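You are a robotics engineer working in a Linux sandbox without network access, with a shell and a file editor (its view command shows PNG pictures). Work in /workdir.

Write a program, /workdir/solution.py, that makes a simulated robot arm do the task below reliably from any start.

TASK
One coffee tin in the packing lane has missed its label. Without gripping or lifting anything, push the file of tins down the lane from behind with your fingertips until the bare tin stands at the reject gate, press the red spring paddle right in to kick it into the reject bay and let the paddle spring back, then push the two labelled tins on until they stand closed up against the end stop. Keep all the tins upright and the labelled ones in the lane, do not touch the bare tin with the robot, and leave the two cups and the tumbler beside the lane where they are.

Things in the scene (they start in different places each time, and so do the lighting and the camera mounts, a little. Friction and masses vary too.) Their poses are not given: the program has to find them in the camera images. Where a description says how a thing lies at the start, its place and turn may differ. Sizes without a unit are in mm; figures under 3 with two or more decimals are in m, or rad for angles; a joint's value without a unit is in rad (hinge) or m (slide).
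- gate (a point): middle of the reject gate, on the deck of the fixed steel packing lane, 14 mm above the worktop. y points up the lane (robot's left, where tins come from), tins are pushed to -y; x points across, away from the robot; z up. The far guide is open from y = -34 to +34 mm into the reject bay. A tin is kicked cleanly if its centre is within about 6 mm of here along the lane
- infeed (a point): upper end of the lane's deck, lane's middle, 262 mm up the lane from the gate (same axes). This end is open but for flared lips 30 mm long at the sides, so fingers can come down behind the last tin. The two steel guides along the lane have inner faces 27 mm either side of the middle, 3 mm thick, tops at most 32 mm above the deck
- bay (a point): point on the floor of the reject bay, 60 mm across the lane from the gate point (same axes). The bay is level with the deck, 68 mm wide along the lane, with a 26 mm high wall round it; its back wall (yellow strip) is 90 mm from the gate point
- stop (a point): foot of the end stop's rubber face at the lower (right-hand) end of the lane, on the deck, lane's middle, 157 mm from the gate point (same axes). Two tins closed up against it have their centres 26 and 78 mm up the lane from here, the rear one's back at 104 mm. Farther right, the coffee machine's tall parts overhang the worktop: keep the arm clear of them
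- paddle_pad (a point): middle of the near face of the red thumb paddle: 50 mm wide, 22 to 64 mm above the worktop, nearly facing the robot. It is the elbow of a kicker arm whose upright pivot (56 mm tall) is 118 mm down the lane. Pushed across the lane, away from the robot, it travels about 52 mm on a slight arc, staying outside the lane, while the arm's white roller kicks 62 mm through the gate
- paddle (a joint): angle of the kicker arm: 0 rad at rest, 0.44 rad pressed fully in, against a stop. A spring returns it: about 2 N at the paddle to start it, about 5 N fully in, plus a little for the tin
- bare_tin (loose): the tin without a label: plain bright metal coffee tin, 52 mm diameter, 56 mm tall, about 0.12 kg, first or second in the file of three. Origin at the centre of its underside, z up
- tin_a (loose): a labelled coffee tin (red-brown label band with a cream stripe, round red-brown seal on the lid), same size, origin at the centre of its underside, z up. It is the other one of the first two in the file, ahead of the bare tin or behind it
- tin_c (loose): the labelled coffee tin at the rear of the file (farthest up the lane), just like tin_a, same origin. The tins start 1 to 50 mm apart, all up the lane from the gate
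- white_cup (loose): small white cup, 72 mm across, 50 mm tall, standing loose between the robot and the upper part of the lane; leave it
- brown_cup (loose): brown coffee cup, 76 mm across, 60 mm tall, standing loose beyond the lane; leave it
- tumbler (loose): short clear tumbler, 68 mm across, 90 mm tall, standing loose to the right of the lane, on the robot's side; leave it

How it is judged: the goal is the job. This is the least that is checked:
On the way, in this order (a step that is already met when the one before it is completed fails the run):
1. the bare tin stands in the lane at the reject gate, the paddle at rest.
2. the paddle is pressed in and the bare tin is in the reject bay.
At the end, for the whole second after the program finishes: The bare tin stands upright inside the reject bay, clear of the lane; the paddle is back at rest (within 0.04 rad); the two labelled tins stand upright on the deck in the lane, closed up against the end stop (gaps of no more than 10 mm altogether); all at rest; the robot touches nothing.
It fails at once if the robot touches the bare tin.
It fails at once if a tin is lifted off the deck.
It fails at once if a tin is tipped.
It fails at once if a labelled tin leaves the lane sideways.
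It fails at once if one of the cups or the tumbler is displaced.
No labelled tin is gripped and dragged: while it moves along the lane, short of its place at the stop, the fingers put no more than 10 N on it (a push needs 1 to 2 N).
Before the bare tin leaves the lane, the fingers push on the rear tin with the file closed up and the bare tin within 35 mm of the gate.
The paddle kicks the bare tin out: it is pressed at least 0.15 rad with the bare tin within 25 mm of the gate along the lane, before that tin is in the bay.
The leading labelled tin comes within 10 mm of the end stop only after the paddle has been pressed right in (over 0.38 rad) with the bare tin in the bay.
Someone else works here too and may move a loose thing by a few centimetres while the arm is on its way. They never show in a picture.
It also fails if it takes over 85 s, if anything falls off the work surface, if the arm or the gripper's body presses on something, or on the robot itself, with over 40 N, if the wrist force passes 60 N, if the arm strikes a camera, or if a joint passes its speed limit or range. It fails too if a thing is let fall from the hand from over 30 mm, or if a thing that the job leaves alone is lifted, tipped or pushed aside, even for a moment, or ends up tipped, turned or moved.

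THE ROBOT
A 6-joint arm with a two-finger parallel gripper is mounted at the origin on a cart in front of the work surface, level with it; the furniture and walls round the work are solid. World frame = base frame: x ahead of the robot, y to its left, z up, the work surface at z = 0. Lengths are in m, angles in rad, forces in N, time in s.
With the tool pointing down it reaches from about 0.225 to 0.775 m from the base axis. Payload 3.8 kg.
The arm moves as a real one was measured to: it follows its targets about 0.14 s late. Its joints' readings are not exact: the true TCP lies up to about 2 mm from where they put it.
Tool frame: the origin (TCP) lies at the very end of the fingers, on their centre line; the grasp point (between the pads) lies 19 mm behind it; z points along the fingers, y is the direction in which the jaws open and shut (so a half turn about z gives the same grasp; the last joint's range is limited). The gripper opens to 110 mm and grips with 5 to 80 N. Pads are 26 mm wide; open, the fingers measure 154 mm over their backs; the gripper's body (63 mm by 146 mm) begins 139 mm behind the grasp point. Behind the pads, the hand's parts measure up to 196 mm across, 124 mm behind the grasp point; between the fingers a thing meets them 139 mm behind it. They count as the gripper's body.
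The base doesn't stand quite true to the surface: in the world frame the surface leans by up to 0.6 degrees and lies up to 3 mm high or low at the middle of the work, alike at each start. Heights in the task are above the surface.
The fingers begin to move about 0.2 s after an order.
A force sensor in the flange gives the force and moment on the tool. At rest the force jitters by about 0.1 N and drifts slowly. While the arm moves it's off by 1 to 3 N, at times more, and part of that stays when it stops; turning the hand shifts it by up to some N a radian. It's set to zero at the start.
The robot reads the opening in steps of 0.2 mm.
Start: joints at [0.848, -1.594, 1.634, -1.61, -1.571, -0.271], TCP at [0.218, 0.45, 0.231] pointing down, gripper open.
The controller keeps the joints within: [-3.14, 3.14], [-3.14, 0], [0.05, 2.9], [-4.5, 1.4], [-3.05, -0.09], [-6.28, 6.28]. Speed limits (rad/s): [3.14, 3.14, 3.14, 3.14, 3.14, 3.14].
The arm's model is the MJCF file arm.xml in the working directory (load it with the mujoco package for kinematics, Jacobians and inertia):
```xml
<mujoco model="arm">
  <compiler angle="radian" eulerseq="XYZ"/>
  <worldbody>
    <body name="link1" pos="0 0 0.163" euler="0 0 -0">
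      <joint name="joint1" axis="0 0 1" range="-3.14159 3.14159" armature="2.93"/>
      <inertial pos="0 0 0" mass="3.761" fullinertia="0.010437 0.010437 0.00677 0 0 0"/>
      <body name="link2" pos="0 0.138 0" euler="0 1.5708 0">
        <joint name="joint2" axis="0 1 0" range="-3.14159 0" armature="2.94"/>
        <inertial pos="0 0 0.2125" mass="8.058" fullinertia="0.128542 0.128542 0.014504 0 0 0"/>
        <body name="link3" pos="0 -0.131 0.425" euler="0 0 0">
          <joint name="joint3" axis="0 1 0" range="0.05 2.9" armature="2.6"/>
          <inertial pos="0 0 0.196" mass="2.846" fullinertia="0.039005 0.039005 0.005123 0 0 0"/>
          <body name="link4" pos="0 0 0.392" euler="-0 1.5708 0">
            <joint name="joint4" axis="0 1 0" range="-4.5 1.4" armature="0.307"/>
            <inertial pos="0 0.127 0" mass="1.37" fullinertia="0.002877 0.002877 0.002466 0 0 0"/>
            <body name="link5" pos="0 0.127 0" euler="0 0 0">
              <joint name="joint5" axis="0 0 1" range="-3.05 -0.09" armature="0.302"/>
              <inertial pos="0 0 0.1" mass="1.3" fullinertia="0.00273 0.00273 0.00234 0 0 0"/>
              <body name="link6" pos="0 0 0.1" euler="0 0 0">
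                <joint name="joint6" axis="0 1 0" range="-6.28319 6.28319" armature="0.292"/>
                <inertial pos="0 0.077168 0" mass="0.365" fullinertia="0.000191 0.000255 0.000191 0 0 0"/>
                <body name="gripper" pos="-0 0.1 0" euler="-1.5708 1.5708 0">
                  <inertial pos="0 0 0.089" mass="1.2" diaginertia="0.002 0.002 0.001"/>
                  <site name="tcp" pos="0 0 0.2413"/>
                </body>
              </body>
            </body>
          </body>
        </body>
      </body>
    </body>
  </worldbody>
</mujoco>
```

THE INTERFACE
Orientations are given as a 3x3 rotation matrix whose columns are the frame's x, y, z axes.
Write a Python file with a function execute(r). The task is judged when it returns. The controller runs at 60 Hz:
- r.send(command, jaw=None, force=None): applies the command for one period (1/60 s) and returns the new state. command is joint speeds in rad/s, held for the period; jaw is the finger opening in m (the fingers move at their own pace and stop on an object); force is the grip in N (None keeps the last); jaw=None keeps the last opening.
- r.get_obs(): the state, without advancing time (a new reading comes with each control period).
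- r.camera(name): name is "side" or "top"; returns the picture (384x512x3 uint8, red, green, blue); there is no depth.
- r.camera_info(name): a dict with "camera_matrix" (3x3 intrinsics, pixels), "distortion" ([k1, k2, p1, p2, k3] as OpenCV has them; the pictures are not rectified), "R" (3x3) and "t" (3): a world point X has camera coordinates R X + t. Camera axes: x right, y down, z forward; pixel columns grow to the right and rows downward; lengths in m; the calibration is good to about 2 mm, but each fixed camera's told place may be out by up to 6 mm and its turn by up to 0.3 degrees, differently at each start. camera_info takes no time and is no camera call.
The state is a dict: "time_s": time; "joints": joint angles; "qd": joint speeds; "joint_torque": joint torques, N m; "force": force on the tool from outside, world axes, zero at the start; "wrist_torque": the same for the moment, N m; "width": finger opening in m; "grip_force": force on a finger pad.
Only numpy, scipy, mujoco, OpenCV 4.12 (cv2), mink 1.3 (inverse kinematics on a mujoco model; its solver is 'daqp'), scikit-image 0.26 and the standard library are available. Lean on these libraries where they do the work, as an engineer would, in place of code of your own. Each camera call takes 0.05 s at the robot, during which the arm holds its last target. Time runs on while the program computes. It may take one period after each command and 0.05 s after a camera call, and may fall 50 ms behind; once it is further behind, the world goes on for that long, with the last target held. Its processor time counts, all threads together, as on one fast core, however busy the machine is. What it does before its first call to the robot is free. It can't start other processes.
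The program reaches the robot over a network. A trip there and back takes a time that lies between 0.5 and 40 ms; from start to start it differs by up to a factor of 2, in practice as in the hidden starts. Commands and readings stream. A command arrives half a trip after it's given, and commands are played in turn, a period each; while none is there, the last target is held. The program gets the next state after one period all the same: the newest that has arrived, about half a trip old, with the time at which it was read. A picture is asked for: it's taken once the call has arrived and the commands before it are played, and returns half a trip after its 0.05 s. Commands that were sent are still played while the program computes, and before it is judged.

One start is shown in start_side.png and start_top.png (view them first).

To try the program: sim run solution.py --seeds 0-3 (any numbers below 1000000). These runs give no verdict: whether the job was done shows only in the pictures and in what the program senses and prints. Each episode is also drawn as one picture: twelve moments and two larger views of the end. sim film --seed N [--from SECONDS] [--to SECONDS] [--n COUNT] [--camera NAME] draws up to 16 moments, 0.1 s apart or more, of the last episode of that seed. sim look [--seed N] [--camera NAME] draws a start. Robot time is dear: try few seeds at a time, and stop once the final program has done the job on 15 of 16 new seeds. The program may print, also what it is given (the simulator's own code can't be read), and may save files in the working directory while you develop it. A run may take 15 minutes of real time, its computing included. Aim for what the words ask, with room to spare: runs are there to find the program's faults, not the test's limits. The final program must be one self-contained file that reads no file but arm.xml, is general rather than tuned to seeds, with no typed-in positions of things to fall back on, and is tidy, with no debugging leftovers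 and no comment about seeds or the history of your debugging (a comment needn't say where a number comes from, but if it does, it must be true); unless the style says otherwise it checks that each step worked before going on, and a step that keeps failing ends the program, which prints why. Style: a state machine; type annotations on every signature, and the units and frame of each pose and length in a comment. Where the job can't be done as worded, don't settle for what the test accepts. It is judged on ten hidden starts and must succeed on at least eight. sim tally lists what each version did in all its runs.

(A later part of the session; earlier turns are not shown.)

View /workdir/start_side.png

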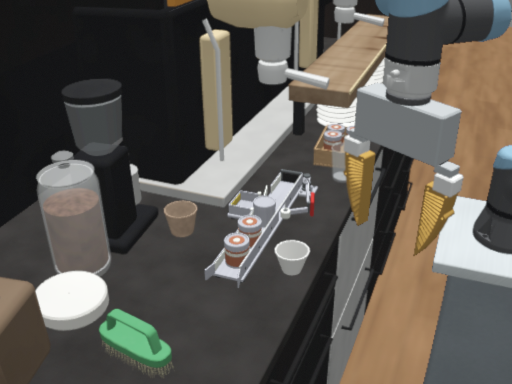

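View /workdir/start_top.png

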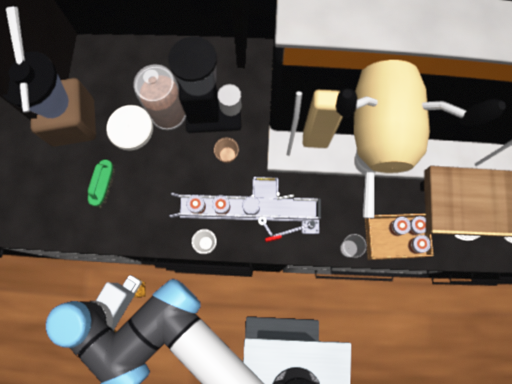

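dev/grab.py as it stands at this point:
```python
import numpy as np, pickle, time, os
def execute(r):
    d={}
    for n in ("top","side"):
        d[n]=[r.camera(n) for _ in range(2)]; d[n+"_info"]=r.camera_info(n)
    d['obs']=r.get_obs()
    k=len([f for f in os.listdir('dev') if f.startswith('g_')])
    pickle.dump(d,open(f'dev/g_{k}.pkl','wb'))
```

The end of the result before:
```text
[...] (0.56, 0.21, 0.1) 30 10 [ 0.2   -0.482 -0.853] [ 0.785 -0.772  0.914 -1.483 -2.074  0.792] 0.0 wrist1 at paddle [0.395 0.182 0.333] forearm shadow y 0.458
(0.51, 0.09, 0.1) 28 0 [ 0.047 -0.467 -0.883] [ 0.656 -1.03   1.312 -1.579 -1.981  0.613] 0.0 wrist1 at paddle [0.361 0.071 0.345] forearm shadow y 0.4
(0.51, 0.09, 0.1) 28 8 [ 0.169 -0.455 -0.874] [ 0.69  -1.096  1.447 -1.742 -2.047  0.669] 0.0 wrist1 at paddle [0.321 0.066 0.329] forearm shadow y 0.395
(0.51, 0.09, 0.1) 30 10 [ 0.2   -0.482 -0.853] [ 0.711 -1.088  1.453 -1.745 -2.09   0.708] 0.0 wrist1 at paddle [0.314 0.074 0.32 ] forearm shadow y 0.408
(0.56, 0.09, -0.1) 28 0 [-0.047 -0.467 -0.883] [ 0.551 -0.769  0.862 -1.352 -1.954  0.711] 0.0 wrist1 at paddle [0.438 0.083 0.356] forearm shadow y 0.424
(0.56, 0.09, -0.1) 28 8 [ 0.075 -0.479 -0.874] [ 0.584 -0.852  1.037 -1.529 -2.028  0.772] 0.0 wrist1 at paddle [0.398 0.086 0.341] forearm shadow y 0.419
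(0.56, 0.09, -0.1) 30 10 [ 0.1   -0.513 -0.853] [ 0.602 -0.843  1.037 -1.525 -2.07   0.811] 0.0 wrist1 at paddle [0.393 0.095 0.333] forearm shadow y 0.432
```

```bash
cd /workdir; cat > solution.py <<'E'
"""Reject the unlabelled tin from the packing lane, then close the others up at the stop.

The shut fingers form a wedge with a straight 26 mm tip edge. The hand leans back so that
this edge leads, square across the lane, and meets the tins low down. The top camera gives
everything relative to the lane; the camera's own placing error is taken out by touch.

Units: m, rad, s, N. Frames:
  world  the robot's base frame, z = 0 on the worktop.
  lane   origin on the worktop below the gate point; x across the lane away from the robot,
         y up the lane, z up.
"""
from __future__ import annotations

from collections import Counter, deque
from dataclasses import dataclass
from enum import Enum, auto
from typing import Any, Callable

import cv2
import mink
import mujoco
import numpy as np
from numpy.typing import ArrayLike, NDArray
from scipy import ndimage, stats
from scipy.spatial.transform import Rotation, Slerp

Array = NDArray[np.floating]

# The fixture and the tins (m, lane frame).
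DECK_Z = 0.014
GUIDE_TOP_Z = DECK_Z + 0.032
GUIDE_OUTER_X = 0.030
DECK_EDGE_X = 0.033  # the deck plate stands a little proud of the guides
INFEED_Y = 0.262
STOP_Y = -0.157
BAY_X = 0.060
BAY_BACK_X = 0.090
BAY_HALF_WIDTH = 0.034
TIN_RADIUS = 0.026
TIN_PITCH = 2 * TIN_RADIUS
LID_Z = DECK_Z + 0.056
PADDLE_MID_Z = 0.043
PADDLE_HALF_THICKNESS = 0.003
PAD_TO_PIVOT = np.array([0.049, -0.118, 0.0])
PADDLE_STROKE = 0.44  # rad

# The hand (lane frame). The jaws lie along the lane; the hand leans 33 degrees up the lane
# so that the wedge's tip leads, and 10 degrees towards the robot to keep the infeed in reach.
HAND_ROTATION = Rotation.from_euler("xy", [-33, -10], degrees=True) * Rotation.from_matrix(
    np.diag([-1.0, 1.0, -1.0]))
TIP_HALF_WIDTH = 0.013  # m, half the length of the tip edge
GUIDE_PLAY = (0.017, 0.032)  # m, plausible free travel of the fingers between the guides

# Places of the TCP (m, lane frame).
PUSH_Z = DECK_Z + 0.009
PRESS_Z = 0.038
TRAVEL_Z = LID_Z + 0.028
LOOKOUT = np.array([-0.08, 0.30, 0.11])  # from here the arm hides none of the lane
GUIDE_TOUCH_Y = INFEED_Y - 0.030

# Margins and tolerances (m).
CAMERA_MARGIN = 0.015  # allowance for the camera's placing error until touch has removed it
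STAND_OFF = 0.015  # gap at which the fingers come down beside a thing
GATE_TOLERANCE = 0.003
KICK_TOLERANCE = 0.006
STOP_TOLERANCE = 0.004
PADDLE_TOLERANCE = 0.003

# Motion: speeds in m/s, accelerations in m/s^2, forces in N above the last tare.
PERIOD = 1 / 60  # s
TRAVEL_SPEED, TURN_SPEED = 0.22, 0.7  # m/s and rad/s, mean over a move
DESCENT_SPEED, PUSH_SPEED, TOUCH_SPEED = 0.05, 0.045, 0.009
SLIDE_ACCELERATION = 0.2
TOUCH_FORCE, BLOCKED_FORCE, PADDLE_STOP_FORCE, COLLISION_FORCE = 3.5, 6.0, 11.0, 25.0

MAX_FAILURES = 3  # of any one state
TIME_LIMIT = 80.0  # s


class StepFailed(Exception):
    """A state did not achieve what it set out to do."""


@dataclass(frozen=True)
class Frame:
    """A level frame standing on the worktop."""

    origin: Array  # m, world
    yaw: float  # rad, about world z

    @property
    def rotation(self) -> Rotation:
        return Rotation.from_euler("z", self.yaw)

    def to_world(self, points: ArrayLike) -> Array:
        """Points (m, this frame) in the world frame."""
        return np.asarray(points) @ self.rotation.as_matrix().T + self.origin

    def from_world(self, points: ArrayLike) -> Array:
        """Points (m, world) in this frame."""
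        return (np.asarray(points) - self.origin) @ self.rotation.as_matrix()

    def moved(self, dx: float, dy: float, turn: float = 0.0) -> Frame:
        """This frame shifted along its own axes (m) and turned (rad)."""
        return Frame(self.to_world([dx, dy, 0.0]), self.yaw + turn)


# ---------------------------------------------------------------------------- perception

class Picture:
    """One picture from the top camera, read at points in space."""

    def __init__(self, robot: Any) -> None:
        self.pixels = robot.camera("top").astype(np.float32)
        self.info = robot.camera_info("top")

    def eye(self, frame: Frame) -> Array:
        """The camera's place (m, in frame)."""
        return frame.from_world(-self.info["R"].T @ self.info["t"])

    def colours(self, frame: Frame, x: ArrayLike, y: ArrayLike, z: ArrayLike) -> Array:
        """RGB seen at the points (m, in frame); x, y and z broadcast to a 2-D grid."""
        points = frame.to_world(np.stack(np.broadcast_arrays(x, y, z), axis=-1))
        rays = points @ self.info["R"].T + self.info["t"]
        plane = rays[..., :2] / rays[..., 2:]
        r2 = np.sum(plane ** 2, axis=-1, keepdims=True)
        k1, k2, _, _, k3 = self.info["distortion"]
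        matrix = self.info["camera_matrix"]
        plane *= 1 + r2 * (k1 + r2 * (k2 + r2 * k3))
        where = (plane * matrix.diagonal()[:2] + matrix[:2, 2]).astype(np.float32)
        return cv2.remap(self.pixels, where, None, cv2.INTER_CUBIC)


def find_lane_roughly(picture: Picture) -> Frame:
    """Match the bright outline of deck and bay against the dark worktop."""
    cell = 0.004  # m
    x, y = np.mgrid[-0.06:0.11:cell, -0.18:0.29:cell]  # m, lane
    deck = (abs(x) < DECK_EDGE_X) & (y > STOP_Y) & (y < INFEED_Y)
    bay = (x > 0) & (x < BAY_BACK_X + cell) & (abs(y) < BAY_HALF_WIDTH + cell)
    outline = (deck | bay).astype(np.float32)
    reach_x, reach_y = np.mgrid[0.2:0.9:cell, -0.5:0.7:cell]  # m, world turned by yaw
    matches = []
    for yaw in np.radians(np.arange(-16, 17, 2)):
        turned = Frame(np.zeros(3), yaw)
        plan = picture.colours(turned, reach_x, reach_y, DECK_Z).min(axis=-1)
        _, score, _, (col, row) = cv2.minMaxLoc(
            cv2.matchTemplate(plan, outline, cv2.TM_CCOEFF_NORMED))
        matches.append((score, turned.moved(reach_x[row, 0] - x[0, 0], reach_y[0, col] - y[0, 0])))
    score, lane = max(matches, key=lambda match: match[0])
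    if score < 0.6:
        raise StepFailed("the lane is not in the picture")
    return lane


def edge_offsets(picture: Picture, lane: Frame, x: ArrayLike, y: ArrayLike, z: float,
                 outward: tuple[int, int]) -> Array:
    """How far (m) outward of each expected point (m, lane) the bright steel really ends."""
    steps = np.arange(0.008, -0.008, -0.0005)  # m, from outside inwards
    grey = picture.colours(lane, np.reshape(x, (-1, 1)) + outward[0] * steps,
                           np.reshape(y, (-1, 1)) + outward[1] * steps, z).mean(axis=-1)
    half = (np.median(grey.min(axis=1)) + np.median(grey.max(axis=1))) / 2
    rising = (grey[:, :-1] <= half) & (grey[:, 1:] > half)
    if rising.any(axis=1).mean() < 0.6:
        raise StepFailed("an edge of the lane is not clear in the picture")
    return np.array([np.interp(half, row[i:i + 2], steps[i:i + 2])
                     for row, i in zip(grey, rising.argmax(axis=1))])


def find_lane(picture: Picture) -> Frame:
    """The lane frame, fitted to pairs of opposite edges so that blur cancels."""
    lane = find_lane_roughly(picture)
    along = np.r_[-0.145:-0.095:0.005, 0.05:0.25:0.005]  # m, lane y, clear of the gate
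    along_near = np.r_[-0.105:-0.03:0.005, 0.04:0.25:0.005]  # m, clear of the kicker
    across = np.arange(-0.015, 0.016, 0.003)  # m, lane x
    for _ in range(3):
        far = stats.theilslopes(
            edge_offsets(picture, lane, GUIDE_OUTER_X, along, GUIDE_TOP_Z, (1, 0)), along)
        near = stats.theilslopes(
            edge_offsets(picture, lane, -DECK_EDGE_X, along_near, DECK_Z, (-1, 0)), along_near)
        upper = np.median(edge_offsets(picture, lane, across, INFEED_Y, DECK_Z, (0, 1)))
        lower = np.median(edge_offsets(picture, lane, across, STOP_Y, DECK_Z, (0, -1)))
        lane = lane.moved((far.intercept - near.intercept) / 2, (upper - lower) / 2,
                          (near.slope - far.slope) / 2)
    return lane


def blob_centres(mask: NDArray[np.bool_], x: Array, y: Array, min_cells: int) -> list[Array]:
    """Centres (m, in the frame of the grid x, y) of the mask's large blobs, holes filled."""
    labels, count = ndimage.label(ndimage.binary_fill_holes(mask))
    blobs = (labels == label for label in range(1, count + 1))
    return [np.array([x[blob].mean(), y[blob].mean()]) for blob in blobs if blob.sum() >= min_cells]


def find_labelled_tins(picture: Picture, lane: Frame) -> tuple[float, float]:
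    """Lane y (m) of the leading and the rear labelled tin, from the seals on their lids."""
    x, y = np.mgrid[-0.03:0.04:0.001, STOP_Y:INFEED_Y + TIN_RADIUS:0.001]  # m, lane
    red, _, blue = np.moveaxis(picture.colours(lane, x, y, LID_Z), -1, 0)
    seals = blob_centres(red - blue > 0.25 * red + 10, x, y, min_cells=500)
    if len(seals) != 2:
        raise StepFailed(f"{len(seals)} labelled tins are in sight in the lane, not 2")
    lead, rear = sorted(float(seal[1]) for seal in seals)
    return lead, rear


def find_paddle(picture: Picture, lane: Frame) -> Array:
    """Middle of the paddle's near face (m, lane), on the worktop below it."""
    x, y = np.mgrid[-0.14:-0.03:0.001, -0.08:0.04:0.001]  # m, lane
    red, green, _ = np.moveaxis(picture.colours(lane, x, y, PADDLE_MID_Z), -1, 0)
    blobs = blob_centres((red > 2 * green) & (red > 90), x, y, min_cells=250)
    if len(blobs) != 1:
        raise StepFailed("the paddle is not in sight")
    return np.array([blobs[0][0] - PADDLE_HALF_THICKNESS, blobs[0][1], 0.0])


def find_bare_tin(picture: Picture, lane: Frame, around: ArrayLike) -> Array:
    """Centre (x, y in m, lane) of the bare tin, sought close to around (x, y in m, lane).

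    Its lid is as bright as the deck, so it is found by the dark crescent of its wall,
    which shows outside the lid on the side that faces the camera.
    """
    x, y = np.mgrid[-0.012:0.0121:0.001, -0.016:0.0161:0.001] + np.reshape(around, (2, 1, 1))
    to_eye = picture.eye(lane)[:2] - around
    bearings = np.arctan2(to_eye[1], to_eye[0]) + np.radians(np.arange(-70, 71, 5))

    def arc(radius: float) -> Array:
        return picture.colours(lane, x.reshape(-1, 1) + radius * np.cos(bearings),
                               y.reshape(-1, 1) + radius * np.sin(bearings), LID_Z).mean(axis=-1)

    lid, wall = arc(TIN_RADIUS - 0.003), arc(TIN_RADIUS + 0.003)
    contrast = np.clip(1 - wall / np.maximum(lid, 1.0), -0.3, 0.3).mean(axis=1)
    best = contrast.argmax()
    find_bare_tin.score = contrast[best]
    if contrast[best] < 0.0:
        raise StepFailed("the bare tin is not where it should be")
    return np.array([x.flat[best], y.flat[best]])


# -------------------------------------------------------------------------------- motion

class Arm:
    """Cartesian moves of the TCP with the fingers shut, watched by the wrist force sensor."""

    def __init__(self, robot: Any, model: mujoco.MjModel) -> None:
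        self.robot = robot
        self.state = robot.get_obs()
        self.commanded = mink.Configuration(model, np.array(self.state["joints"]))
        self.measured = mink.Configuration(model)
        self.task = mink.FrameTask("tcp", "site", position_cost=1.0, orientation_cost=0.3)
        self.limits = [mink.ConfigurationLimit(model, min_distance_from_limits=0.05),
                       mink.VelocityLimit(model, {model.joint(i).name: 2.0 for i in range(model.njnt)})]
        pose = self.commanded.get_transform_frame_to_world("tcp", "site")
        self.target = pose.translation().copy()  # m, world
        self.rotation = Rotation.from_matrix(pose.rotation().as_matrix())  # world
        self.forces = deque([self.state["force"]], maxlen=10)  # N, world
        self.zero = np.zeros(3)  # N, world

    def position(self) -> Array:
        """The TCP (m, world) according to the joint readings."""
        self.measured.update(np.array(self.state["joints"]))
        return self.measured.get_transform_frame_to_world("tcp", "site").translation().copy()

    def load(self) -> float:
        """Force (N) on the tool since the last tare."""
        return float(np.linalg.norm(np.mean(list(self.forces)[-3:], axis=0) - self.zero))

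    def step(self) -> None:
        """Steer towards the target pose for one control period."""
        self.task.set_target(mink.SE3.from_rotation_and_translation(
            mink.SO3.from_matrix(self.rotation.as_matrix()), self.target))
        speeds = mink.solve_ik(self.commanded, [self.task], PERIOD, "daqp", damping=1e-5,
                               limits=self.limits)
        self.commanded.integrate_inplace(speeds, PERIOD)
        self.state = self.robot.send(speeds, jaw=0.0, force=40.0)
        self.forces.append(self.state["force"])

    def settle(self, duration: float = 0.25) -> None:
        """Hold the target while the arm catches up with it (duration in s)."""
        for _ in range(round(duration / PERIOD)):
            self.step()

    def tare(self) -> None:
        """Come to rest, touching nothing, and take the present force as zero."""
        self.settle(0.4)
        self.zero = np.mean(self.forces, axis=0)

    def travel(self, goal: Array, rotation: Rotation) -> None:
        """Move through free space in a straight line to goal (m, world) and rotation (world)."""
        start = self.target
        turn = Slerp([0, 1], Rotation.concatenate([self.rotation, rotation]))
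        duration = max(0.2 + np.linalg.norm(goal - start) / TRAVEL_SPEED,
                       (rotation * self.rotation.inv()).magnitude() / TURN_SPEED)
        for phase in np.linspace(0, np.pi, round(duration / PERIOD) + 1)[1:]:
            share = (1 - np.cos(phase)) / 2
            self.target, self.rotation = start + share * (goal - start), turn(share)
            self.step()
            if self.load() > COLLISION_FORCE:
                raise StepFailed("the arm met something on its way")

    def slide(self, waypoints: Array, speed: float, max_force: float) -> bool:
        """Follow waypoints (m, world) at speed (m/s); True if max_force (N) ended it early."""
        path = np.vstack([self.target, waypoints])
        lengths = np.r_[0, np.cumsum(np.linalg.norm(np.diff(path, axis=0), axis=1))]
        done = pace = 0.0
        while done < lengths[-1]:
            pace = min(speed, pace + SLIDE_ACCELERATION * PERIOD,
                       np.sqrt(2 * SLIDE_ACCELERATION * (lengths[-1] - done)))
            done += pace * PERIOD
            self.target = np.array([np.interp(done, lengths, axis) for axis in path.T])
            self.step()
            if self.load() > max_force:
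                return True
        return False


# ------------------------------------------------------------------------- state machine

class State(Enum):
    SURVEY = auto()
    FEEL_GUIDES = auto()
    CLOSE_UP_FILE = auto()
    PUSH_TO_GATE = auto()
    KICK = auto()
    PUSH_TO_STOP = auto()
    DONE = auto()


class Job:
    """One method per state: each checks its result and returns the next state."""

    seen_lane: Frame  # the lane frame as the camera has it
    lane: Frame  # the same, corrected by touch: where the arm finds it
    picture: Picture  # the latest
    paddle_rest: Array  # m, lane: the pad with the paddle at rest
    lead_y: float  # m, lane: centre of the leading labelled tin at the latest look
    rear_y: float  # m, lane: centre of the rear tin at the latest look
    tins_behind_bare: int

    def __init__(self, robot: Any, model: mujoco.MjModel) -> None:
        self.robot = robot
        self.arm = Arm(robot, model)
        self.handlers: dict[State, Callable[[], State]] = {
            State.SURVEY: self.survey,
            State.FEEL_GUIDES: self.feel_guides,
            State.CLOSE_UP_FILE: self.close_up_file,
            State.PUSH_TO_GATE: self.push_to_gate,
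            State.KICK: self.kick,
            State.PUSH_TO_STOP: self.push_to_stop,
        }

    def run(self) -> None:
        """Run the states in turn, repeating a failed one until it has failed too often."""
        state = State.SURVEY
        failures: Counter[State] = Counter()
        while state is not State.DONE:
            if self.arm.state["time_s"] > TIME_LIMIT:
                print(f"Giving up: out of time before {state.name}.")
                return
            try:
                state = self.handlers[state]()
            except StepFailed as reason:
                failures[state] += 1
                print(f"{state.name} failed: {reason}.")
                if state is not State.SURVEY:
                    self.lift_out()
                if failures[state] == MAX_FAILURES:
                    print(f"Giving up: {state.name} failed {MAX_FAILURES} times.")
                    return
        print(f"Done after {self.arm.state['time_s']:.0f} s.")

    # Moves and looks that the states share. All lengths in m, lane frame.

    def tip(self) -> Array:
        """The TCP's target."""
        return self.lane.from_world(self.arm.target)

    def travel(self, goal: ArrayLike) -> None:
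        self.arm.travel(self.lane.to_world(goal), self.lane.rotation * HAND_ROTATION)

    def slide(self, waypoints: ArrayLike, speed: float, max_force: float) -> bool:
        return self.arm.slide(self.lane.to_world(waypoints), speed, max_force)

    def come_down(self, x: float, y: float, z: float) -> None:
        """Travel above the tins to (x, y), then lower the fingertips gently to z."""
        self.travel([x, y, TRAVEL_Z])
        self.arm.tare()
        if self.slide([x, y, z], DESCENT_SPEED, BLOCKED_FORCE):
            raise StepFailed("the fingers met something on the way down")
        self.arm.tare()

    def lift_out(self) -> None:
        """Draw back from whatever is ahead of the fingers and rise above the tins."""
        x, y, z = self.tip()
        if z < LID_Z + 0.02:
            self.slide([x, y + 0.008, z], PUSH_SPEED, np.inf)
            self.slide([x, y + 0.008, z + 0.002], PUSH_SPEED, np.inf)
            self.travel([x, y + 0.015, TRAVEL_Z])

    def look(self) -> None:
        """Take the arm out of the camera's way and find the labelled tins."""
        self.lift_out()
        if np.linalg.norm(self.tip() - LOOKOUT) > 0.001:
            self.travel(LOOKOUT)
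        self.arm.settle(0.15)
        self.picture = Picture(self.robot)
        self.lead_y, self.rear_y = find_labelled_tins(self.picture, self.seen_lane)

    def push_rear_tin(self, goal_y: float) -> None:
        """With the fingers down behind it, push the rear tin's centre to goal_y."""
        if self.slide([0.0, goal_y + TIN_RADIUS, PUSH_Z], PUSH_SPEED, BLOCKED_FORCE):
            raise StepFailed("the file is blocked")
        self.arm.settle()

    def get_behind_rear_tin(self, gap: float = STAND_OFF) -> None:
        self.come_down(0.0, self.rear_y + TIN_RADIUS + gap, PUSH_Z)

    def touch_guide(self, side: int) -> float:
        """Move sideways (+1 far, -1 near) onto a guide; the TCP's x there."""
        start = self.tip()
        touched = self.slide(start + [side * GUIDE_PLAY[1], 0.0, 0.0], TOUCH_SPEED, TOUCH_FORCE)
        self.arm.settle(0.15)
        x = self.lane.from_world(self.arm.position())[0]
        self.slide(start, PUSH_SPEED, np.inf)
        if not touched:
            raise StepFailed("no guide was felt")
        self.arm.tare()
        return float(x)

    def check_paddle_at_rest(self) -> None:
        pad = find_paddle(self.picture, self.seen_lane)
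        if np.linalg.norm(pad - self.paddle_rest) > PADDLE_TOLERANCE:
            raise StepFailed("the paddle is not at rest")

    def pressing_path(self, angles: Array) -> Array:
        """Places of the TCP that hold the paddle at the angles (rad)."""
        pad = self.paddle_rest + PAD_TO_PIVOT + Rotation.from_euler("z", -angles).apply(-PAD_TO_PIVOT)
        return pad + [-TIP_HALF_WIDTH, -0.005, PRESS_Z]

    # The states.

    def survey(self) -> State:
        """Find the lane and the paddle while the arm is still out of the way."""
        picture = Picture(self.robot)
        self.lane = self.seen_lane = find_lane(picture)
        self.paddle_rest = find_paddle(picture, self.seen_lane)
        return State.FEEL_GUIDES

    def feel_guides(self) -> State:
        """Enter the lane behind the file and find its middle by touching both guides."""
        self.look()
        self.come_down(0.0, max(self.rear_y + TIN_RADIUS + STAND_OFF + CAMERA_MARGIN, INFEED_Y), PUSH_Z)
        self.push_rear_tin(GUIDE_TOUCH_Y - TIN_RADIUS - 0.004)
        self.slide([0.0, GUIDE_TOUCH_Y, PUSH_Z], PUSH_SPEED, np.inf)
        self.arm.tare()
        far, near = self.touch_guide(+1), self.touch_guide(-1)
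        print('guides', far, near, far - near)
        if not GUIDE_PLAY[0] < far - near < GUIDE_PLAY[1]:
            raise StepFailed(f"the play between the guides felt like {1000 * (far - near):.0f} mm")
        self.lane = self.lane.moved((far + near) / 2, 0.0)
        self.slide([0.0, GUIDE_TOUCH_Y, PUSH_Z], PUSH_SPEED, np.inf)
        return State.CLOSE_UP_FILE

    def close_up_file(self) -> State:
        """Push to just short of where a leading bare tin would reach the gate, and look.

        Where the rear tin has ended up corrects the lane's place along its length, and the
        spacing of the labelled tins tells whether the bare one is between them.
        """
        if self.tip()[2] > LID_Z:
            self.look()
            self.get_behind_rear_tin(STAND_OFF + CAMERA_MARGIN)
        goal_y = 2 * TIN_PITCH + CAMERA_MARGIN
        self.push_rear_tin(goal_y)
        self.look()
        if abs(goal_y - self.rear_y) > CAMERA_MARGIN + GATE_TOLERANCE:
            raise StepFailed("the rear tin is not where it was pushed to")
        print('dy', goal_y - self.rear_y)
        self.lane = self.lane.moved(0.0, goal_y - self.rear_y)
        self.tins_behind_bare = 1 if self.rear_y - self.lead_y > 1.8 * TIN_PITCH else 2
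        return State.PUSH_TO_GATE

    def push_to_gate(self) -> State:
        """Push the file on until the bare tin stands at the gate."""
        goal_y = self.tins_behind_bare * TIN_PITCH
        if self.rear_y - goal_y > GATE_TOLERANCE:
            self.get_behind_rear_tin()
            self.push_rear_tin(goal_y)
        self.look()
        if not -KICK_TOLERANCE < self.rear_y - goal_y <= GATE_TOLERANCE:
            raise StepFailed(f"the file stands {1000 * (self.rear_y - goal_y):.0f} mm from its place")
        bare = find_bare_tin(self.picture, self.seen_lane, (0.0, 0.0))
        print('bare', bare, find_bare_tin.score)
        self.check_paddle_at_rest()
        return State.KICK

    def kick(self) -> State:
        """Press the paddle along its arc onto its stop, then ease it back."""
        angles = np.arange(0.0, PADDLE_STROKE + 0.1, 0.01)
        path = self.pressing_path(angles)
        brisk = angles < PADDLE_STROKE - 0.07
        start = path[0] - [STAND_OFF, 0.0, 0.0]
        self.come_down(*start)
        stopped = (self.slide(path[brisk], PUSH_SPEED, PADDLE_STOP_FORCE)
                   or self.slide(path[~brisk], TOUCH_SPEED, PADDLE_STOP_FORCE))
        self.arm.settle()
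        reached = np.interp(self.lane.from_world(self.arm.position())[0], path[:, 0], angles)
        print('reached', reached, stopped, self.arm.load())
        self.slide(np.vstack([path[angles < reached][::-1], start]), 1.5 * PUSH_SPEED, np.inf)
        self.look()
        if not stopped or reached < PADDLE_STROKE - 0.05:
            raise StepFailed(f"the paddle's stop was not felt where it should be ({reached:.2f} rad)")
        self.check_paddle_at_rest()
        bare = find_bare_tin(self.picture, self.seen_lane, (BAY_X, 0.0))
        print('bare', bare, find_bare_tin.score)
        return State.PUSH_TO_STOP

    def push_to_stop(self) -> State:
        """Push the labelled tins down the lane until the end stop is felt."""
        goal_y = STOP_Y + TIN_RADIUS + TIN_PITCH
        self.get_behind_rear_tin()
        self.push_rear_tin(goal_y + 0.006)
        hit = self.slide([0.0, goal_y + TIN_RADIUS - 0.005, PUSH_Z], 0.7 * TOUCH_SPEED, TOUCH_FORCE)
        print('stop', hit, self.tip()[1] - goal_y - TIN_RADIUS)
        self.look()
        if self.rear_y - goal_y > STOP_TOLERANCE:
            raise StepFailed(f"the tins stand {1000 * (self.rear_y - goal_y):.0f} mm short of the stop")
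        self.check_paddle_at_rest()
        bare = find_bare_tin(self.picture, self.seen_lane, (BAY_X, 0.0))
        print('bare', bare, find_bare_tin.score)
        return State.DONE


def execute(r: Any) -> None:
    Job(r, mujoco.MjModel.from_xml_path("arm.xml")).run()
E
cat > dev/off.py <<'E'
import sys; sys.path.insert(0,'.')
import solution as S, pickle, numpy as np, time
np.set_printoptions(suppress=True,precision=1)
class Fake:
    def __init__(s,i,info): s.i,s.info=i,info
    def camera(s,n): return s.i
    def camera_info(s,n): return s.info
if __name__=='__main__':
  L=np.load('dev/L.npy')
  for k in range(10):
    d=pickle.load(open(f'dev/g_{k}.pkl','rb')); p=S.Picture(Fake(d['top'][0],d['top_info'])); t=time.process_time(); l=S.find_lane(p); t=time.process_time()-t
    S.find_bare_tin(p,l,(.06,0)); s1=S.find_bare_tin.score
    try: S.find_bare_tin(p,l,(0,-.06))
    except S.StepFailed: pass
    print(k,round(t,2),(np.r_[l.origin[:2],l.yaw]-L[k])*1e3,np.array(S.find_labelled_tins(p,l))*1e3,S.find_paddle(p,l)*1e3,'empty',round(s1,3),round(S.find_bare_tin.score,3))
E
python dev/off.py
cat > dev/wrap.py <<'E'
import sys,os,pickle; sys.path.insert(0,'.')
import numpy as np, solution as S
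class W:
    def __init__(s,r): s.r=r; s.pics=[]; s.log=[]; s.job=None; s.st=''
    def get_obs(s): return s.r.get_obs()
    def camera_info(s,n): return s.r.camera_info(n)
    def camera(s,n): i=s.r.camera(n); s.pics.append((i,s.st)); return i
    def send(s,*a,**k):
        o=s.r.send(*a,**k); j=s.job; s.log.append((o['time_s'],s.st,j.arm.target.copy(),np.array(o['joints']),np.array(o['force'])-j.arm.zero,o['width'],o['grip_force'])); return o
def execute(r):
    import mujoco
    w=W(r); j=S.Job(w,mujoco.MjModel.from_xml_path('arm.xml')); w.job=j
    def wr(st,h):
        def f(): w.st=st.name; return h()
        return f
    j.handlers={k:wr(k,v) for k,v in j.handlers.items()}
    lk=j.look
    def look(): lk(); print(f"  look t={j.arm.state['time_s']:.1f} {w.st} lead {j.lead_y*1e3:.1f} rear {j.rear_y*1e3:.1f}")
    j.look=look
    try: j.run()
    finally:
        k=len([f for f in os.listdir('dev') if f.startswith('r_')]); print('log',k)
        pickle.dump(dict(pics=w.pics,log=w.log,info=r.camera_info('top'),seen=(j.seen_lane.origin,j.seen_lane.yaw),lane=(j.lane.origin,j.lane.yaw)),open(f'dev/r_{k}.pkl','wb'))
E
```

```text
0 0.28 [ 1.3 -0.3  0.5] [ 57.7 188.8] [-98.  -25.5   0. ] empty 0.072 0.137
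1 0.28 [ 1.  -0.3 -0.1] [113.4 208.9] [-97.  -24.9   0. ] empty 0.085 0.151
2 0.27 [ 0.9 -0.2 -0.1] [ 52.6 206. ] [-97.5 -24.5   0. ] empty 0.101 0.158
3 0.26 [ 1.5 -0.1  0.3] [ 45.3 203.8] [-98.3 -25.8   0. ] empty 0.109 0.176
4 0.27 [ 0.8 -0.2 -1.3] [124.6 208.3] [-96.3 -25.4   0. ] empty 0.093 0.157
5 0.3 [ 1.2 -0.2 -0.1] [ 44.  213.8] [-96.9 -26.    0. ] empty 0.086 0.138
6 0.26 [ 1.1 -0.2  0. ] [123.1 199.7] [-97.1 -26.    0. ] empty 0.087 0.155
7 0.28 [ 1.1 -0.   0.5] [ 50.6 214.6] [-97.4 -25.    0. ] empty 0.084 0.143
8 0.33 [1.4 0.  0. ] [ 44.3 193.3] [-97.3 -25.    0. ] empty 0.076 0.14
9 0.28 [1.1 0.  0.7] [ 57.6 210.6] [-96.6 -26.1   0. ] empty 0.079 0.15
```

```bash
cd /workdir; sim run dev/wrap.py --seeds 0-1
```

```text
seed 0: ran (49.66 s, 0.13 s of it while the program computed)
  peaks (forces smoothed over 0.04 s; joint_speed as a share of its limit): {'wrist_N': 17.58, 'joint_speed': 0.31}
  printed:
      look t=2.3 FEEL_GUIDES lead 57.7 rear 188.8
    guides 0.010851588239038597 -0.015606872355446466 0.02645846059448506
      look t=17.4 CLOSE_UP_FILE lead 13.2 rear 117.1
    dy 0.0019095966620305688
      look t=25.6 PUSH_TO_GATE lead -51.9 rear 52.0
    bare [0.001 0.   ] 0.26604983
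    reached 0.43719804253905137 True 17.887732889261603
      look t=36.8 KICK lead -51.9 rear 52.0
    bare [ 0.064 -0.006] 0.25669318
    stop True -0.0014055555555555592
      look t=48.3 PUSH_TO_STOP lead -130.8 rear -78.9
    bare [ 0.064 -0.006] 0.25607312
    Done after 48 s.
    log 0
seed 1: ran (49.21 s, 0.2 s of it while the program computed)
  peaks (forces smoothed over 0.04 s; joint_speed as a share of its limit): {'wrist_N': 17.31, 'joint_speed': 0.33}
  printed:
      look t=2.1 FEEL_GUIDES lead 113.4 rear 208.9
    guides 0.01884418425663085 -0.0073987266678842735 0.026242910924515122
      look t=17.3 CLOSE_UP_FILE lead 71.8 rear 123.7
    dy -0.004746803069053729
      look t=24.3 PUSH_TO_GATE lead 52.0 rear 104.0
    bare [0.003 0.002] 0.27550253
    reached 0.42603477338556833 True 17.60349788058648
      look t=35.3 KICK lead 52.0 rear 104.0
    bare [ 0.064 -0.011] 0.2399577
    stop True -0.0016155555555555472
      look t=47.8 PUSH_TO_STOP lead -130.5 rear -78.8
    bare [ 0.063 -0.011] 0.24014546
    Done after 48 s.
    log 1
seed 0 drawn, picture: /workdir/pics/film_13_0.png
seed 1 drawn, picture: /workdir/pics/film_13_1.png
2 run
```

View /workdir/pics/film_13_1.png

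```bash
cd /workdir; cat > dev/show.py <<'E'
import sys; sys.path[:0]=['.','dev']
import solution as S, pickle, numpy as np, cv2
from off import Fake
rows=[]
for k in sys.argv[1:]:
    d=pickle.load(open(f'dev/r_{k}.pkl','rb')); l=S.Frame(*d['seen']); x,y=np.mgrid[.11:-.12:-.0008,.16:-.17:-.0008]
    P=d['pics']; i=max(i for i,p in enumerate(P) if p[1]=='PUSH_TO_GATE') if any(p[1]=='PUSH_TO_GATE' for p in P) else len(P)-1
    rows.append(np.hstack([S.Picture(Fake(P[j][0],d['info'])).colours(l,x,y,.07) for j in (i-1,i,min(i+1,len(P)-1),-1)]))
cv2.imwrite('dev/a.png',np.clip(np.vstack(rows),0,255).astype(np.uint8)[...,::-1])
E
python dev/show.py 0 1
cat > dev/fl.py <<'E'
import sys; sys.path[:0]=['.','dev']
import solution as S, pickle, numpy as np
np.set_printoptions(suppress=True,precision=1)
d=pickle.load(open(f'dev/r_{sys.argv[1]}.pkl','rb')); l=S.Frame(*d['lane'])
for e in d['log'][::int(sys.argv[2])]:
    p=l.from_world(e[2])
    if p[2]<.06 and e[1] in sys.argv[3:]: print(round(e[0],2),e[1][:9],p*1e3,e[4]@l.rotation.as_matrix(),round(e[5]*1e3,1),round(e[6],1))
E
python dev/fl.py 1 10 KICK PUSH_TO_STOP CLOSE_UP_FILE
```

View /workdir/dev/a.png

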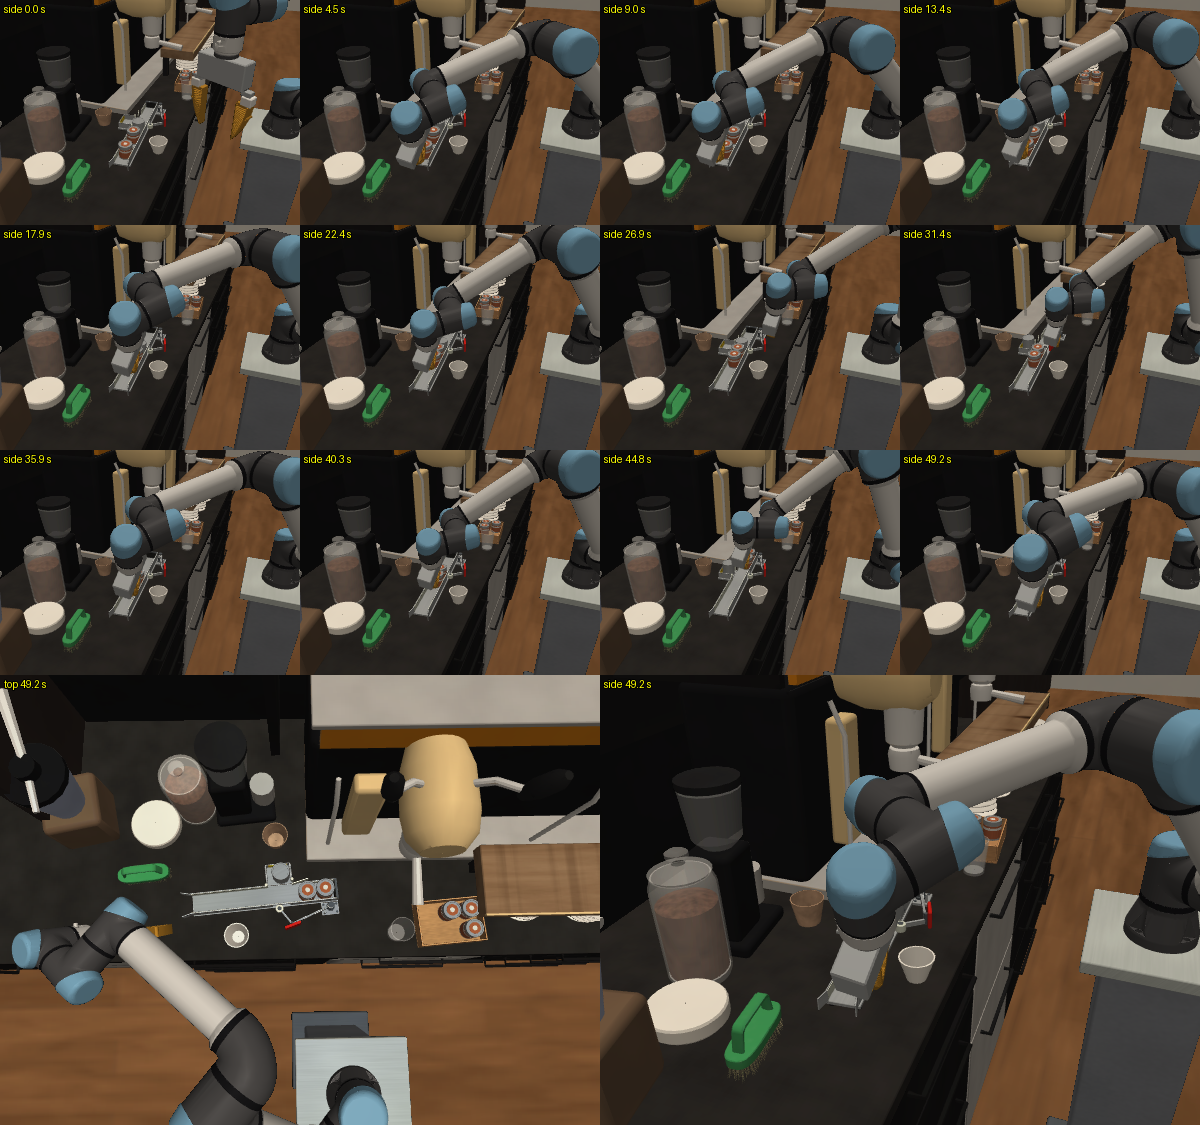

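```text
12.93 CLOSE_UP_ [  0.  234.7  23. ] [ 0.3  0.7 -0.2] 0.4 0.0
13.1 CLOSE_UP_ [  0.  227.9  23. ] [ 0.1  1.2 -0.1] 0.4 0.0
13.27 CLOSE_UP_ [ -0.  220.4  23. ] [ 1.1  1.8 -0.3] 0.4 0.2
13.43 CLOSE_UP_ [ -0.  212.9  23. ] [ 0.3  1.2 -0.3] 0.4 0.2
13.6 CLOSE_UP_ [  0.  205.4  23. ] [ 0.4  0.6 -0.6] 0.4 0.2
13.77 CLOSE_UP_ [  0.  197.9  23. ] [ 1.1  1.2 -1. ] 0.4 0.2
13.93 CLOSE_UP_ [  0.  190.4  23. ] [ 0.2  1.4 -0.8] 0.4 0.2
14.1 CLOSE_UP_ [ -0.  182.9  23. ] [ 0.2  1.9 -0.3] 0.4 0.3
14.27 CLOSE_UP_ [ -0.  175.4  23. ] [ 0.3  1.2 -0.4] 0.4 0.3
14.43 CLOSE_UP_ [  0.  167.9  23. ] [ 0.4  2.7 -1.4] 0.4 0.7
14.6 CLOSE_UP_ [  0.  160.4  23. ] [ 0.9  2.2 -1.2] 0.4 0.4
14.77 CLOSE_UP_ [  0.  153.1  23. ] [ 0.5  1.7 -1.2] 0.4 0.4
14.93 CLOSE_UP_ [  0.  149.7  23. ] [-0.2  1.6 -0.7] 0.4 0.4
15.1 CLOSE_UP_ [  0.  149.7  23. ] [ 0.2  0.8 -0.5] 0.4 0.5
15.27 CLOSE_UP_ [  0.  150.6  23. ] [ 0.   1.3 -0.5] 0.4 0.4
15.43 CLOSE_UP_ [  0.  155.8  23. ] [ 0.3 -0.4  0.5] 0.4 0.0
15.6 CLOSE_UP_ [  0.  157.7  23.3] [-0.1 -0.3 -0.6] 0.4 0.0
15.77 CLOSE_UP_ [  0.  157.9  26.6] [ 0.2  0.4 -0.9] 0.4 0.0
15.93 CLOSE_UP_ [  0.  160.2  50.9] [ 0.2  0.3 -1.4] 0.4 0.0
27.38 KICK [-125.   -29.9   57.2] [-0.4 -0.3  0.7] 0.4 0.0
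27.54 KICK [-125.   -29.9   48.8] [ 0.4 -0.8  1. ] 0.4 0.0
27.71 KICK [-125.   -29.9   41. ] [ 0.1 -0.5  1.2] 0.4 0.0
27.88 KICK [-125.   -29.9   38. ] [-0.2 -0.4 -0.1] 0.4 0.0
28.04 KICK [-125.   -29.9   38. ] [ 0.1 -0.4  0.6] 0.4 0.0
28.21 KICK [-125.   -29.9   38. ] [ 0.4 -0.4  0.8] 0.4 0.0
28.38 KICK [-123.4  -29.9   38. ] [-0.1 -0.2 -0.3] 0.4 0.0
28.54 KICK [-116.9  -29.9   38. ] [-0.8 -0.9 -0.2] 0.4 0.0
28.71 KICK [-109.5  -29.7   38. ] [-3.3  0.7 -0.8] 0.4 0.9
28.88 KICK [-102.5  -27.    38. ] [-3.4  1.2 -0.2] 0.4 1.3
29.04 KICK [-95.3 -24.8  38. ] [-3.1  0.9 -0.5] 0.4 1.4
29.21 KICK [-88. -23.  38.] [-4.  -0.1 -0.9] 0.4 1.5
29.38 KICK [-80.6 -21.6  38. ] [-4.5 -0.1  0.3] 0.4 1.8
29.54 KICK [-73.2 -20.7  38. ] [-4.4 -0.6  0.1] 0.4 2.0
29.71 KICK [-66.6 -20.2  38. ] [-4.5 -0.5  0.5] 0.4 2.2
29.88 KICK [-64.8 -20.2  38. ] [-5.2 -0.1  0.3] 0.4 2.3
30.04 KICK [-63.3 -20.1  38. ] [-5.4 -0.2  0.7] 0.4 2.4
30.21 KICK [-61.8 -20.1  38. ] [-5.7  0.3  0.1] 0.4 2.4
30.38 KICK [-60.3 -20.1  38. ] [-5.4  0.5  0.7] 0.4 2.4
30.54 KICK [-58.8 -20.1  38. ] [-5.4  0.6  0.4] 0.4 2.5
30.71 KICK [-57.3 -20.1  38. ] [-5.9  0.8  0.7] 0.4 2.5
30.88 KICK [-55.8 -20.2  38. ] [-10.3   1.    2.6] 0.4 4.9
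31.04 KICK [-55.5 -20.2  38. ] [-15.9   1.4   5.6] 0.4 7.6
31.21 KICK [-55.9 -20.2  38. ] [-16.6   1.7   6. ] 0.4 8.0
31.38 KICK [-60.6 -20.1  38. ] [-9.3  0.9  3. ] 0.4 4.6
31.54 KICK [-70.6 -20.5  38. ] [-3.7  0.3 -0.2] 0.4 2.1
31.71 KICK [-81.7 -21.8  38. ] [-4.1  0.2 -0.5] 0.4 1.8
31.88 KICK [-92.7 -24.1  38. ] [-3.3  0.1 -0. ] 0.4 1.5
32.04 KICK [-103.5  -27.4   38. ] [-2.   0.1 -0.6] 0.4 1.2
32.21 KICK [-114.3  -29.9   38. ] [-2.6  0.5 -0.5] 0.4 1.0
32.38 KICK [-122.6  -29.9   38. ] [-1.   0.1 -0.5] 0.4 0.6
32.54 KICK [-125.   -29.7   38. ] [-0.4  0.1 -0.3] 0.4 0.0
32.71 KICK [-125.   -25.5   38. ] [-0.6 -0.6 -0.1] 0.4 0.0
32.88 KICK [-125.   -21.9   38. ] [-0.5 -0.3  0.3] 0.4 0.0
33.04 KICK [-125.   -21.9   40. ] [-0.7 -0.5 -0.6] 0.4 0.0
33.21 KICK [-125.   -19.9   56.4] [-0.6 -0.7 -1.8] 0.4 0.0
37.76 PUSH_TO_S [  0.  145.   53.8] [ 0.5 -0.3  0.2] 0.4 0.0
37.92 PUSH_TO_S [  0.  145.   45.5] [-0.2  0.4  1.2] 0.4 0.0
38.09 PUSH_TO_S [  0.  145.   37.2] [-0.3 -0.2  0.5] 0.4 0.0
38.26 PUSH_TO_S [  0.  145.   28.8] [ 1.2 -0.1  0.5] 0.4 0.0
38.42 PUSH_TO_S [  0.  145.   23.4] [ 0.4 -0.2  0.5] 0.4 0.0
38.59 PUSH_TO_S [  0. 145.  23.] [0.3 0.1 0.5] 0.4 0.0
38.76 PUSH_TO_S [  0. 145.  23.] [0.4 0.  1.4] 0.4 0.0
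38.92 PUSH_TO_S [  0.  144.6  23. ] [ 0.1 -0.2 -0.1] 0.4 0.0
39.09 PUSH_TO_S [  0.  139.9  23. ] [-0.2  1.   0. ] 0.4 0.0
39.26 PUSH_TO_S [  0.  132.4  23. ] [-0.7  1.1 -0.4] 0.4 0.0
39.42 PUSH_TO_S [ -0.  124.9  23. ] [-0.8  0.5 -1.2] 0.4 0.0
39.59 PUSH_TO_S [  0.  117.4  23. ] [ 0.3  1.7 -0.9] 0.4 0.4
39.76 PUSH_TO_S [  0.  109.9  23. ] [-0.1  1.4 -0.6] 0.4 0.4
39.92 PUSH_TO_S [  0.  102.4  23. ] [-0.   0.4 -1. ] 0.4 0.3
40.09 PUSH_TO_S [ 0.  94.9 23. ] [-0.7  0.6 -1.8] 0.4 0.3
40.26 PUSH_TO_S [-0.  87.4 23. ] [-0.4  1.5 -0.9] 0.4 0.3
40.42 PUSH_TO_S [ 0.  79.9 23. ] [ 0.3  1.2 -1. ] 0.4 0.3
40.59 PUSH_TO_S [ 0.  72.4 23. ] [ 0.1  0.7 -1.7] 0.4 0.3
40.76 PUSH_TO_S [ 0.  64.9 23. ] [ 0.1  1.3 -1.5] 0.4 0.3
40.92 PUSH_TO_S [ 0.  57.4 23. ] [ 0.   1.2 -0.6] 0.4 0.3
41.09 PUSH_TO_S [-0.  49.9 23. ] [ 0.2  1.3 -1.1] 0.4 0.3
41.26 PUSH_TO_S [ 0.  42.4 23. ] [-0.2  0.9 -0.9] 0.4 0.3
41.42 PUSH_TO_S [ 0.  34.9 23. ] [-0.6  1.  -0.3] 0.4 0.4
41.59 PUSH_TO_S [ 0.  27.4 23. ] [-0.3  0.8 -1.1] 0.4 0.3
41.76 PUSH_TO_S [ 0.  19.9 23. ] [-0.4  0.7 -0.7] 0.4 0.3
41.92 PUSH_TO_S [ 0.  12.4 23. ] [ 0.   1.3 -0.7] 0.4 0.3
42.09 PUSH_TO_S [-0.   4.9 23. ] [-0.5  0.7 -1. ] 0.4 0.3
42.26 PUSH_TO_S [ 0.  -2.6 23. ] [-0.1  1.1 -0.7] 0.4 0.3
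42.42 PUSH_TO_S [  0.  -10.1  23. ] [ 0.1  1.8 -1.2] 0.4 0.5
42.59 PUSH_TO_S [  0.  -17.6  23. ] [-0.3  1.5 -1. ] 0.4 0.3
42.76 PUSH_TO_S [  0.  -25.1  23. ] [-0.3  0.5 -1.2] 0.4 0.3
42.92 PUSH_TO_S [ -0.  -32.6  23. ] [-0.3  0.8 -1.4] 0.4 0.3
43.09 PUSH_TO_S [  0.  -40.1  23. ] [-0.4  1.1 -1.3] 0.4 0.3
43.26 PUSH_TO_S [ -0.  -46.1  23. ] [-0.4  0.9 -1.6] 0.4 0.3
43.42 PUSH_TO_S [  0. -47.  23.] [ 0.1  0.7 -1.1] 0.4 0.4
43.59 PUSH_TO_S [  0. -47.  23.] [ 0.3  0.9 -1.3] 0.4 0.4
43.76 PUSH_TO_S [  0. -48.  23.] [ 0.2  0.9 -1.3] 0.4 0.4
43.92 PUSH_TO_S [  0.  -49.1  23. ] [ 0.3  0.6 -0.7] 0.4 0.4
44.09 PUSH_TO_S [ -0.  -50.1  23. ] [ 0.   0.7 -0.8] 0.4 0.4
44.26 PUSH_TO_S [  0.  -51.2  23. ] [-0.   0.9 -1.2] 0.4 0.4
44.42 PUSH_TO_S [ -0.  -52.2  23. ] [-0.4  1.  -1.1] 0.4 0.4
44.59 PUSH_TO_S [  0.  -53.3  23. ] [ 0.2  0.7 -1.5] 0.4 0.4
44.76 PUSH_TO_S [  0.  -54.3  23. ] [ 0.   2.3 -2.1] 0.4 1.1
44.92 PUSH_TO_S [  0.  -53.1  23. ] [-0.5  5.2 -1.3] 0.4 2.6
45.09 PUSH_TO_S [  0.  -47.7  23. ] [-0.6 -0.5 -1.2] 0.4 0.0
45.26 PUSH_TO_S [  0.  -46.6  23.8] [-0.3 -0.3 -0.4] 0.4 0.0
45.42 PUSH_TO_S [  0.  -46.2  29.3] [ 0.1 -0.5 -1. ] 0.4 0.0
45.59 PUSH_TO_S [ -0.  -43.5  57.9] [ 0.1 -1.3 -2.2] 0.4 0.0
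```

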